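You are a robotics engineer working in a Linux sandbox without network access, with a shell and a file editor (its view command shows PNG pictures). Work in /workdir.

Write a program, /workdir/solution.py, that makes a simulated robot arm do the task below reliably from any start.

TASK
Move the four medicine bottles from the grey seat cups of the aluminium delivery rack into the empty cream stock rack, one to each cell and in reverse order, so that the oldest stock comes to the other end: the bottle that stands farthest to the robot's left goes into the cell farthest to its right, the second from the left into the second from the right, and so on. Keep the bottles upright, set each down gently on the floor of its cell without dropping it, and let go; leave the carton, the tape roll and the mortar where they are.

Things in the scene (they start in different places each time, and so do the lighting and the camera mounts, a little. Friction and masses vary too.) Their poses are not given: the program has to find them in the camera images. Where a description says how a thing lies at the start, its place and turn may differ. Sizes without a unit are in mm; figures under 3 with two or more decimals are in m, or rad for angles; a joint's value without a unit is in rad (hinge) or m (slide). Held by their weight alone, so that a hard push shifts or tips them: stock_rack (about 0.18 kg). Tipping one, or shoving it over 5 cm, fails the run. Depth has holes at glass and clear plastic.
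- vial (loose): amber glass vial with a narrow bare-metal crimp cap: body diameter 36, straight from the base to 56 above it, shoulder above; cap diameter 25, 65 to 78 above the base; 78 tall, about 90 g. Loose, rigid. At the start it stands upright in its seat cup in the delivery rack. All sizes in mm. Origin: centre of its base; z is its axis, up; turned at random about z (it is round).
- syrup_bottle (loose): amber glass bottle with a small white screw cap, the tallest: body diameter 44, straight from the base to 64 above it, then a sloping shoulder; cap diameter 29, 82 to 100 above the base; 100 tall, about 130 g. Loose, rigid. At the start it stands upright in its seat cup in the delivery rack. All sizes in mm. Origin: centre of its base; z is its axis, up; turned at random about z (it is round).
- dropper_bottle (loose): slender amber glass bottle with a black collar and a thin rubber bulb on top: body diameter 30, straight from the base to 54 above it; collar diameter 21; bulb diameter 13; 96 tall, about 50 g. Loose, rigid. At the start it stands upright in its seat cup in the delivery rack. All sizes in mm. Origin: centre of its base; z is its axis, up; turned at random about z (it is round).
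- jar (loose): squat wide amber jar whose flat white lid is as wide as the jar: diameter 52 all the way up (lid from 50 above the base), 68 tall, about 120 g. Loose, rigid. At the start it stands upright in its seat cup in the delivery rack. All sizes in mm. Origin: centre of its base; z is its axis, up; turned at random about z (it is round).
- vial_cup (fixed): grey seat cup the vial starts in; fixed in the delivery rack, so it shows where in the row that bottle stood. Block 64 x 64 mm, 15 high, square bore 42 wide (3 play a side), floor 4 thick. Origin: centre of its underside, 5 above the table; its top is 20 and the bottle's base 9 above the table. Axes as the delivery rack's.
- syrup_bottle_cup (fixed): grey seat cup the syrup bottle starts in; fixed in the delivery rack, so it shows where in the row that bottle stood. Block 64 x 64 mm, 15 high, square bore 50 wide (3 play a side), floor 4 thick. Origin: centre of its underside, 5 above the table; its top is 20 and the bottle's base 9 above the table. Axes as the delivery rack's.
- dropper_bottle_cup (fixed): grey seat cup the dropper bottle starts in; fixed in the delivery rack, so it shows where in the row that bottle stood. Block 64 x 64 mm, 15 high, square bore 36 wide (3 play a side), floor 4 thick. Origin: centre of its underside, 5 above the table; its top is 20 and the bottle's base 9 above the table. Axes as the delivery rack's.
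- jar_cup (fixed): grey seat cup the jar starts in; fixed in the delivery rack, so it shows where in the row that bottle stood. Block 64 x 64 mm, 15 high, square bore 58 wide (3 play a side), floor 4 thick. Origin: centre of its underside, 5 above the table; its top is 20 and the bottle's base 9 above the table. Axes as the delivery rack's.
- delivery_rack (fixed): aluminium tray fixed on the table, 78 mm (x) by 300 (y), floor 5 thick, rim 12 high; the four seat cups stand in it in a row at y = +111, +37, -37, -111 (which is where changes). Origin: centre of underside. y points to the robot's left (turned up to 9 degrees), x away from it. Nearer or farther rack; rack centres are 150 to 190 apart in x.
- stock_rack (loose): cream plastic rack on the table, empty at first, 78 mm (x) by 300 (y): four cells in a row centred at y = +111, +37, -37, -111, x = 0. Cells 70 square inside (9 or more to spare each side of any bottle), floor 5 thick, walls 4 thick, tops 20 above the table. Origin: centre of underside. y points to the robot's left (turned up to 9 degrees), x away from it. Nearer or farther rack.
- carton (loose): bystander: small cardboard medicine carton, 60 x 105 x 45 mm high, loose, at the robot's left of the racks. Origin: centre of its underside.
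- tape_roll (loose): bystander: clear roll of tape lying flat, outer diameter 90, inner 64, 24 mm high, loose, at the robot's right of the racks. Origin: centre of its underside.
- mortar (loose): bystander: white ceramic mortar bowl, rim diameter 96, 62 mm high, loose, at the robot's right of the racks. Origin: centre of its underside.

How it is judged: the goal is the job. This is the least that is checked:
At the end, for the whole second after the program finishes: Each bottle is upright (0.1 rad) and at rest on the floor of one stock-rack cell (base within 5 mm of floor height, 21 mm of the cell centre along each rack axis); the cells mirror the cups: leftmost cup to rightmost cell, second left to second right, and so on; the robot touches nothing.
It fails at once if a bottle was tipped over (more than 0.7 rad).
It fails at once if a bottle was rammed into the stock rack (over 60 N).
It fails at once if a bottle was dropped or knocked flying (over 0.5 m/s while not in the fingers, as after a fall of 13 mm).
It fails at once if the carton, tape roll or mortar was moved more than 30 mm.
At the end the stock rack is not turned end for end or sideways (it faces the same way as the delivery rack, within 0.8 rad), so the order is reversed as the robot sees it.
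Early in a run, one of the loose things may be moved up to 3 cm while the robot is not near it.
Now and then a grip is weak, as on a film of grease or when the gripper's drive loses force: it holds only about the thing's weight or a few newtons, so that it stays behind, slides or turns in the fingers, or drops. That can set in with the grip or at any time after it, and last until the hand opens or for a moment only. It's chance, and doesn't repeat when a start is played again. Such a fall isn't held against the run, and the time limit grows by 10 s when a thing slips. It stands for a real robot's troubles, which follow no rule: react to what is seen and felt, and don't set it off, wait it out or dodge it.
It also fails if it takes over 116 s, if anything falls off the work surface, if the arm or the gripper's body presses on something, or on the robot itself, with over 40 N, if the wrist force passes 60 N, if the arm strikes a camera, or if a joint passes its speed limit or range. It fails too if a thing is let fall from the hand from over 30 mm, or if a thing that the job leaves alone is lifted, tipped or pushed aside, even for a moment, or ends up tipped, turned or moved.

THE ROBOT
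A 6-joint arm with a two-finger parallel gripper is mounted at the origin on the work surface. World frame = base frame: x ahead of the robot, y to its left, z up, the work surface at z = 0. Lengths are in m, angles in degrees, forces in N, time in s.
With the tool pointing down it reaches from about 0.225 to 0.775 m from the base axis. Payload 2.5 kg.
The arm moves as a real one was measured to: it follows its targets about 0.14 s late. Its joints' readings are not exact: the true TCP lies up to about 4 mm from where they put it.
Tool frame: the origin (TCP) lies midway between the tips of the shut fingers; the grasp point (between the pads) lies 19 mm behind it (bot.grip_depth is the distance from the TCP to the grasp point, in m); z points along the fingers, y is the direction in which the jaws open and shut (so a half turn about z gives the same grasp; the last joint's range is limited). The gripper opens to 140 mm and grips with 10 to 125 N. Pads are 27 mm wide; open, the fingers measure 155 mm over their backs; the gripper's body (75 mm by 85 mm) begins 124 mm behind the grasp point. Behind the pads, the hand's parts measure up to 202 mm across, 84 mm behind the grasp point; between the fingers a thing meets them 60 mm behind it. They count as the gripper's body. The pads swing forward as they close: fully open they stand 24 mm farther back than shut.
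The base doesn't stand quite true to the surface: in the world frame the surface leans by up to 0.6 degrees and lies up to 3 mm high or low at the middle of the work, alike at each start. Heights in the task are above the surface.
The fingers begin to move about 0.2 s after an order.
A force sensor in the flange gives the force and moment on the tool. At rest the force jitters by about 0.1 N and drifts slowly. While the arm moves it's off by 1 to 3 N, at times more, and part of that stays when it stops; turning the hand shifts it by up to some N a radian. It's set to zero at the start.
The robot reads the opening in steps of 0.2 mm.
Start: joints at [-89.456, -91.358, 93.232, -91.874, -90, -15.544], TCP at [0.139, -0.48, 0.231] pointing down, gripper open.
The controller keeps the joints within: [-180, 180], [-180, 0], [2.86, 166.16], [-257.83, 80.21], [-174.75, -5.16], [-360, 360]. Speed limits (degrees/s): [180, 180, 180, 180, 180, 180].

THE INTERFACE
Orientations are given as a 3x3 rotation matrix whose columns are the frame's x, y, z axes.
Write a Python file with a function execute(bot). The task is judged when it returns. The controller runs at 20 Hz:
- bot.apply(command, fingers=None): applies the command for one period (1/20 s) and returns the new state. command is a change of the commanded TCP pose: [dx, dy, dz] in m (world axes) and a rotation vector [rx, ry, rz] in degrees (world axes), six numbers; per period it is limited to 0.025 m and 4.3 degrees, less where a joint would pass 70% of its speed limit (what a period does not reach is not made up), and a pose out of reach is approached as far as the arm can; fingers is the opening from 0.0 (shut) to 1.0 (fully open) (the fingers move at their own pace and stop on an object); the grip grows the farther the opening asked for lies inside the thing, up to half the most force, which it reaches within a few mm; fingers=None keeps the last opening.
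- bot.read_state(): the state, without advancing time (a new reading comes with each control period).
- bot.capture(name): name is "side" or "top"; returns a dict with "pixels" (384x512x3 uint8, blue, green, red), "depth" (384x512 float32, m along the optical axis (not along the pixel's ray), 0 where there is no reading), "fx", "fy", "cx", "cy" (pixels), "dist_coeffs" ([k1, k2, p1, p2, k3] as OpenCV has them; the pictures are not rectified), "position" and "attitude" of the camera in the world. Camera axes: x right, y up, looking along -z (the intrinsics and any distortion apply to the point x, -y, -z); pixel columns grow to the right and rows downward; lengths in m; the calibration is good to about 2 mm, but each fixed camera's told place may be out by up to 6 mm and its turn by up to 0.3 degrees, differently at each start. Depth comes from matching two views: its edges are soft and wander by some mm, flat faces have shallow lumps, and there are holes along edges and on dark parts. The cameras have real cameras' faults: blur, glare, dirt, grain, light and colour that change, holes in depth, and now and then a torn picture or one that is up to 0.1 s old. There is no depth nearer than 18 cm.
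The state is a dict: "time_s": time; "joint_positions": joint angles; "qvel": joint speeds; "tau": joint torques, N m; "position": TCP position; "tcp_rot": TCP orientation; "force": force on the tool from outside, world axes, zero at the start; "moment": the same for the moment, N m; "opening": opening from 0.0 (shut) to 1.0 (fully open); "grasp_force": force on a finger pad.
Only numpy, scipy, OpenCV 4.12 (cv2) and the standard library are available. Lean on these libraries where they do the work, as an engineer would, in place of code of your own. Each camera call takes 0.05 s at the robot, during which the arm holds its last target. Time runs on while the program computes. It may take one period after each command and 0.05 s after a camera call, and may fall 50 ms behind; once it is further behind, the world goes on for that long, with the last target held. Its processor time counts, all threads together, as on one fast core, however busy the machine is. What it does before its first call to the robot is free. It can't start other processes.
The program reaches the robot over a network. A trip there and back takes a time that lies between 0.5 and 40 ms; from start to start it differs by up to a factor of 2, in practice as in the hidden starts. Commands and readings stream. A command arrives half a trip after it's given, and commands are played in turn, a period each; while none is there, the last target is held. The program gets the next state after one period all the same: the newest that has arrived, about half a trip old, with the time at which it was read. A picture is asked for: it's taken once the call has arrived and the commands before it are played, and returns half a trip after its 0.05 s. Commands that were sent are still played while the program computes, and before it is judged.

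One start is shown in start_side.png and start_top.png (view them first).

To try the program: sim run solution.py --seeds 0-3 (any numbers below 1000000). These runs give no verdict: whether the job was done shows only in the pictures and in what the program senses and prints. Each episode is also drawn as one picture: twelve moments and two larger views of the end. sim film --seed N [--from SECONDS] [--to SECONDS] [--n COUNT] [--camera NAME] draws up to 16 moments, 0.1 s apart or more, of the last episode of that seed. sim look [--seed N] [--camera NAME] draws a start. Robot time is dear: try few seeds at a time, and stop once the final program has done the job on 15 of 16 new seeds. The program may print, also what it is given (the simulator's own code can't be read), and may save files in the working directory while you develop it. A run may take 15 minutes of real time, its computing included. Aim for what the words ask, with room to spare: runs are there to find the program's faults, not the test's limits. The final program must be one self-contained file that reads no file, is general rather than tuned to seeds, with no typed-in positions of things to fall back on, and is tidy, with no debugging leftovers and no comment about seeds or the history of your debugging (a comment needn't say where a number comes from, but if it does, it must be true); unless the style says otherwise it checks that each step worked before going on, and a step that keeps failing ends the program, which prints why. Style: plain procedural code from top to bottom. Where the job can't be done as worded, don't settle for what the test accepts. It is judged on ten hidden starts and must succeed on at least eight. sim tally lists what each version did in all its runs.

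View /workdir/start_side.png

View /workdir/start_top.png

```bash
cd /workdir; ls -la; sim --help; sim run --help; sim look --help; sim film --help; nproc; python3 -c "import cv2,scipy,numpy;print(cv2.__version__,scipy.__version__,numpy.__version__)"
```

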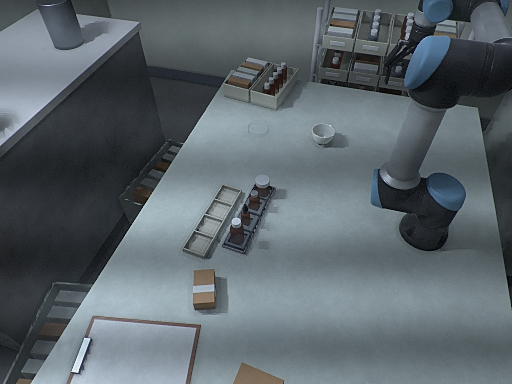

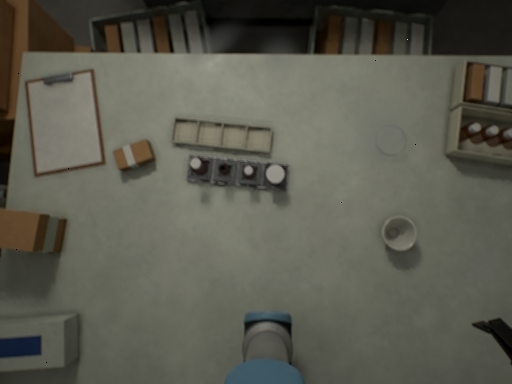

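```text
total 448
drwxr-xr-x  3 agent agent   4096 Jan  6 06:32 .
drwxr-xr-x 23 root  root    4096 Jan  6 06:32 ..
drwxr-xr-x  2 agent agent   4096 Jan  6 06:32 pics
-rw-r--r--  1 agent agent 275163 Jan  1  1970 start_side.png
-rw-r--r--  1 agent agent 166355 Jan  1  1970 start_top.png
usage: sim [-h] {run,look,film,tally} ...

positional arguments:
  {run,look,film,tally}

options:
  -h, --help            show this help message and exit
usage: sim run [-h] [--seeds SEEDS] [--film] program

positional arguments:
  program

options:
  -h, --help     show this help message and exit
  --seeds SEEDS
  --film
usage: sim look [-h] [--seed SEED] [--camera CAMERA]

options:
  -h, --help       show this help message and exit
  --seed SEED
  --camera CAMERA
usage: sim film [-h] [--seed SEED] [--from START] [--to STOP] [--n N]
                [--camera CAMERA]

options:
  -h, --help       show this help message and exit
  --seed SEED
  --from START
  --to STOP
  --n N
  --camera CAMERA
4
4.12.0 1.16.1 2.3.5
```

```bash
cd /workdir; mkdir -p data; cat > grab.py <<'E'
import pickle, numpy as np, os, time
def execute(bot):
    s=bot.read_state(); print(s, bot.grip_depth)
    d={'top':[bot.capture('top') for i in range(8)],'side':[bot.capture('side') for i in range(8)]}
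    for k in d: print({a:b for a,b in d[k][0].items() if a not in('pixels','depth')})
    n=len(os.listdir('data'))
    pickle.dump(d,open('data/g%d_%d.pkl'%(n,int(abs(d['top'][0]['position'][0])*1e6)),'wb'))
    print(bot.read_state()['time_s'])
E
sim run grab.py --seeds 0-5; ls data pics; sim tally
```

```text
seed 0: ran (2.18 s)
  peaks (forces smoothed over 0.04 s; joint_speed as a share of its limit): {'wrist_N': 0.03, 'joint_speed': 0.0}
  printed:
    {'time_s': 0.0, 'joint_positions': array([-89.45635892, -91.35812043,  93.23169242, -91.87378245,
           -90.00021046, -15.54480335]), 'qvel': array([ 0.03656171, -0.01878512, -0.09143024, -0.02251788, -0.07957996,
            0.00844195]), 'tau': array([ 1.56359182e-01, -2.28019646e+01, -2.36807061e+01, -2.63950153e+00,
            2.75234320e-03,  7.96142968e-03]), 'position': array([ 0.13856334, -0.48042549,  0.23119886]), 'tcp_rot': array([[ 2.77120875e-01, -9.60835064e-01, -3.63818771e-06],
           [-9.60835064e-01, -2.77120875e-01, -3.70789181e-06],
           [ 2.55445470e-06,  4.52323254e-06, -1.00000000e+00]]), 'force': array([0., 0., 0.]), 'moment': array([-4.12336059e-05, -5.80170008e-04,  3.50950871e-04]), 'grasp_force': 0.0, 'opening': 1.0004499999999998} 0.0188
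    {'fx': 392.672, 'fy': 392.672, 'cx': 253.036, 'cy': 173.66, 'dist_coeffs': array([0., 0., 0., 0., 0.]), 'position': array([0.41953837, 0.02642966, 1.16843873]), 'attitude': array([[-0.00730909,  0.98975673, -0.14257697],
           [-0.99995259, -0.00631696,  0.00740992],
           [ 0.00643336,  0.14262437,  0.98975598]])}
    {'fx': 370.9653333333333, 'fy': 371.09866666666665, 'cx': 257.036, 'cy': 191.57466666666667, 'dist_coeffs': array([ 8.700e-03, -5.664e-02, -3.500e-04,  8.000e-05,  3.764e-02]), 'position': array([0.33480032, 0.82994376, 0.97286103]), 'attitude': array([[-0.9502981 ,  0.24210207, -0.19575523],
           [-0.31082695, -0.70160677,  0.64119774],
           [ 0.0178921 ,  0.670175  ,  0.74198743]])}
    0.8833
seed 1: ran (2.17 s)
  peaks (forces smoothed over 0.04 s; joint_speed as a share of its limit): {'wrist_N': 0.03, 'joint_speed': 0.0}
  printed:
    {'time_s': 0.0, 'joint_positions': array([-89.45567137, -91.35812043,  93.23169242, -91.87378245,
           -90.00021046, -15.5441158 ]), 'qvel': array([-0.0130485 ,  0.01618662, -0.08084924,  0.00435408,  0.05846976,
            0.07103864]), 'tau': array([ 1.60612891e-01, -2.28276868e+01, -2.36709976e+01, -2.63658847e+00,
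            2.44282933e-02,  1.83818513e-02]), 'position': array([ 0.1385691 , -0.48042383,  0.23119886]), 'tcp_rot': array([[ 2.77120875e-01, -9.60835064e-01, -3.63814322e-06],
           [-9.60835064e-01, -2.77120875e-01, -3.70793546e-06],
           [ 2.55450898e-06,  4.52320189e-06, -1.00000000e+00]]), 'force': array([0., 0., 0.]), 'moment': array([0.0067245 , 0.00448274, 0.00253387]), 'grasp_force': 0.0, 'opening': 1.0004499999999998} 0.0188
    {'fx': 392.672, 'fy': 392.672, 'cx': 253.036, 'cy': 173.66, 'dist_coeffs': array([0., 0., 0., 0., 0.]), 'position': array([0.40209261, 0.03709828, 1.18949968]), 'attitude': array([[-1.99616590e-02,  9.88277631e-01, -1.51356722e-01],
           [-9.99800461e-01, -1.96171744e-02,  3.76898467e-03],
           [ 7.55612025e-04,  1.51401755e-01,  9.88472022e-01]])}
    {'fx': 370.9653333333333, 'fy': 371.09866666666665, 'cx': 257.036, 'cy': 191.57466666666667, 'dist_coeffs': array([ 8.700e-03, -5.664e-02, -3.500e-04,  8.000e-05,  3.764e-02]), 'position': array([0.33440818, 0.8443383 , 0.98721504]), 'attitude': array([[-0.96079472,  0.2001128 , -0.19190721],
           [-0.27707476, -0.7183341 ,  0.63814238],
           [-0.01015303,  0.66629647,  0.74561781]])}
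    0.8667
seed 2: ran (2.18 s)
  peaks (forces smoothed over 0.04 s; joint_speed as a share of its limit): {'wrist_N': 0.03, 'joint_speed': 0.0}
  printed:
    {'time_s': 0.0, 'joint_positions': array([-89.45567137, -91.35812043,  93.23169242, -91.87378245,
           -90.00021046, -15.5441158 ]), 'qvel': array([-0.02199479, -0.0286045 ,  0.02603336,  0.03322397,  0.02370822,
           -0.04430916]), 'tau': array([ 1.56429649e-01, -2.28449775e+01, -2.36814727e+01, -2.63989257e+00,
            4.53222949e-03, -1.40145769e-02]), 'position': array([ 0.1385691 , -0.48042383,  0.23119886]), 'tcp_rot': array([[ 2.77120875e-01, -9.60835064e-01, -3.63814322e-06],
           [-9.60835064e-01, -2.77120875e-01, -3.70793546e-06],
           [ 2.55450898e-06,  4.52320189e-06, -1.00000000e+00]]), 'force': array([0., 0., 0.]), 'moment': array([-0.00010323,  0.00097692,  0.00073669]), 'grasp_force': 0.0, 'opening': 1.0004499999999998} 0.0188
    {'fx': 392.672, 'fy': 392.672, 'cx': 253.036, 'cy': 173.66, 'dist_coeffs': array([0., 0., 0., 0., 0.]), 'position': array([0.41353704, 0.05407756, 1.19469895]), 'attitude': array([[ 0.01454989,  0.98905388, -0.14683571],
           [-0.9993955 ,  0.01902218,  0.02909966],
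           [ 0.03157427,  0.14632355,  0.98873277]])}
    {'fx': 370.9653333333333, 'fy': 371.09866666666665, 'cx': 257.036, 'cy': 191.57466666666667, 'dist_coeffs': array([ 8.700e-03, -5.664e-02, -3.500e-04,  8.000e-05,  3.764e-02]), 'position': array([0.33074387, 0.84836878, 1.0089641 ]), 'attitude': array([[-0.94993169,  0.23561815, -0.20521663],
           [-0.31241423, -0.70527702,  0.63638171],
           [ 0.00520851,  0.66863175,  0.74357545]])}
    0.8833
seed 3: ran (2.18 s)
  peaks (forces smoothed over 0.04 s; joint_speed as a share of its limit): {'wrist_N': 0.03, 'joint_speed': 0.0}
  printed:
    {'time_s': 0.0, 'joint_positions': array([-89.45567137, -91.35812043,  93.23169242, -91.87378245,
           -89.99952291, -15.5441158 ]), 'qvel': array([-0.03380934,  0.03938466, -0.01173642,  0.04750464, -0.03393384,
           -0.02746198]), 'tau': array([ 1.40012067e-01, -2.28740276e+01, -2.36858918e+01, -2.61788583e+00,
            1.37886086e-02, -2.69779976e-03]), 'position': array([ 0.13857323, -0.48042379,  0.23119886]), 'tcp_rot': array([[ 2.77120875e-01, -9.60835064e-01,  8.36131525e-06],
           [-9.60835064e-01, -2.77120875e-01, -3.59393326e-06],
           [ 5.77027209e-06, -7.03789095e-06, -1.00000000e+00]]), 'force': array([0., 0., 0.]), 'moment': array([-0.00529383,  0.00082916,  0.00403562]), 'grasp_force': 0.0, 'opening': 1.0004499999999998} 0.0188
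    {'fx': 392.672, 'fy': 392.672, 'cx': 253.036, 'cy': 173.66, 'dist_coeffs': array([0., 0., 0., 0., 0.]), 'position': array([0.42656942, 0.03728355, 1.19564862]), 'attitude': array([[ 0.02325517,  0.9928978 , -0.11667547],
           [-0.99972533,  0.02275677, -0.00560217],
           [-0.00290723,  0.1167737 ,  0.99315429]])}
    {'fx': 370.9653333333333, 'fy': 371.09866666666665, 'cx': 257.036, 'cy': 191.57466666666667, 'dist_coeffs': array([ 8.700e-03, -5.664e-02, -3.500e-04,  8.000e-05,  3.764e-02]), 'position': array([0.31434868, 0.85380117, 0.97350627]), 'attitude': array([[-0.95356168,  0.22507206, -0.20015664],
           [-0.30097944, -0.68673872,  0.66166555],
           [ 0.01146711,  0.69118195,  0.7225898 ]])}
    0.8833
seed 4: ran (2.16 s)
  peaks (forces smoothed over 0.04 s; joint_speed as a share of its limit): {'wrist_N': 0.03, 'joint_speed': 0.0}
  printed:
    {'time_s': 0.0, 'joint_positions': array([-89.45567137, -91.35812043,  93.23169242, -91.87378245,
           -90.00021046, -15.5441158 ]), 'qvel': array([-0.00715342,  0.0205283 , -0.03999309, -0.0246828 , -0.05287326,
            0.02550703]), 'tau': array([ 1.53008765e-01, -2.28601971e+01, -2.36859796e+01, -2.63211378e+00,
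           -1.30102246e-02, -1.06188970e-02]), 'position': array([ 0.1385691 , -0.48042383,  0.23119886]), 'tcp_rot': array([[ 2.77120875e-01, -9.60835064e-01, -3.63814322e-06],
           [-9.60835064e-01, -2.77120875e-01, -3.70793546e-06],
           [ 2.55450898e-06,  4.52320189e-06, -1.00000000e+00]]), 'force': array([0., 0., 0.]), 'moment': array([ 0.00093908, -0.0017564 ,  0.00821908]), 'grasp_force': 0.0, 'opening': 1.0004499999999998} 0.0188
    {'fx': 392.672, 'fy': 392.672, 'cx': 253.036, 'cy': 173.66, 'dist_coeffs': array([0., 0., 0., 0., 0.]), 'position': array([0.40315846, 0.02401097, 1.19294525]), 'attitude': array([[ 0.01186321,  0.98809758, -0.15337027],
           [-0.9998855 ,  0.01028131, -0.01110325],
           [-0.00939425,  0.15348442,  0.98810641]])}
    {'fx': 370.9653333333333, 'fy': 371.09866666666665, 'cx': 257.036, 'cy': 191.57466666666667, 'dist_coeffs': array([ 8.700e-03, -5.664e-02, -3.500e-04,  8.000e-05,  3.764e-02]), 'position': array([0.35008311, 0.8172617 , 1.00183672]), 'attitude': array([[-0.9653158 ,  0.20226592, -0.16508756],
           [-0.26095505, -0.72751785,  0.63452363],
           [ 0.00823836,  0.65559612,  0.75506679]])}
    0.8583
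seed 5: ran (2.16 s)
  peaks (forces smoothed over 0.04 s; joint_speed as a share of its limit): {'wrist_N': 0.03, 'joint_speed': 0.0}
  printed:
    {'time_s': 0.0, 'joint_positions': array([-89.45567137, -91.35812043,  93.23169242, -91.87378245,
           -90.00021046, -15.54480335]), 'qvel': array([ 0.02018129,  0.07925345, -0.0545629 , -0.05669097,  0.00234893,
            0.00731398]), 'tau': array([ 1.54949028e-01, -2.28961483e+01, -2.37056269e+01, -2.62307279e+00,
           -1.82749440e-02,  9.24745876e-03]), 'position': array([ 0.1385691 , -0.48042383,  0.23119886]), 'tcp_rot': array([[ 2.77132405e-01, -9.60831739e-01, -3.63814322e-06],
           [-9.60831739e-01, -2.77132405e-01, -3.70793546e-06],
           [ 2.55445470e-06,  4.52323254e-06, -1.00000000e+00]]), 'force': array([0., 0., 0.]), 'moment': array([-0.00790997, -0.00278202, -0.00067483]), 'grasp_force': 0.0, 'opening': 1.0004499999999998} 0.0188
    {'fx': 392.672, 'fy': 392.672, 'cx': 253.036, 'cy': 173.66, 'dist_coeffs': array([0., 0., 0., 0., 0.]), 'position': array([0.4120202 , 0.04890041, 1.18047903]), 'attitude': array([[-0.0160564 ,  0.99027862, -0.1381682 ],
           [-0.99964121, -0.01293571,  0.02345455],
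           [ 0.02143924,  0.13849523,  0.99013102]])}
    {'fx': 370.9653333333333, 'fy': 371.09866666666665, 'cx': 257.036, 'cy': 191.57466666666667, 'dist_coeffs': array([ 8.700e-03, -5.664e-02, -3.500e-04,  8.000e-05,  3.764e-02]), 'position': array([0.31744898, 0.84105229, 0.99272371]), 'attitude': array([[-0.95853091,  0.1996917 , -0.20332665],
           [-0.28457822, -0.70894994,  0.64529468],
           [-0.01528842,  0.67639723,  0.73637833]])}
    0.8583
6 run
data:
g0_426569.pkl
g1_402092.pkl
g2_419538.pkl
g3_413537.pkl
g4_412020.pkl
g5_403158.pkl

pics:
version 1, grab.py: 6 runs, on seeds 0-5; peak wrist force 0 N, highest fall 0 mm, largest shift of a thing to be left alone 0 mm
The program as it stands hasn't run.
```

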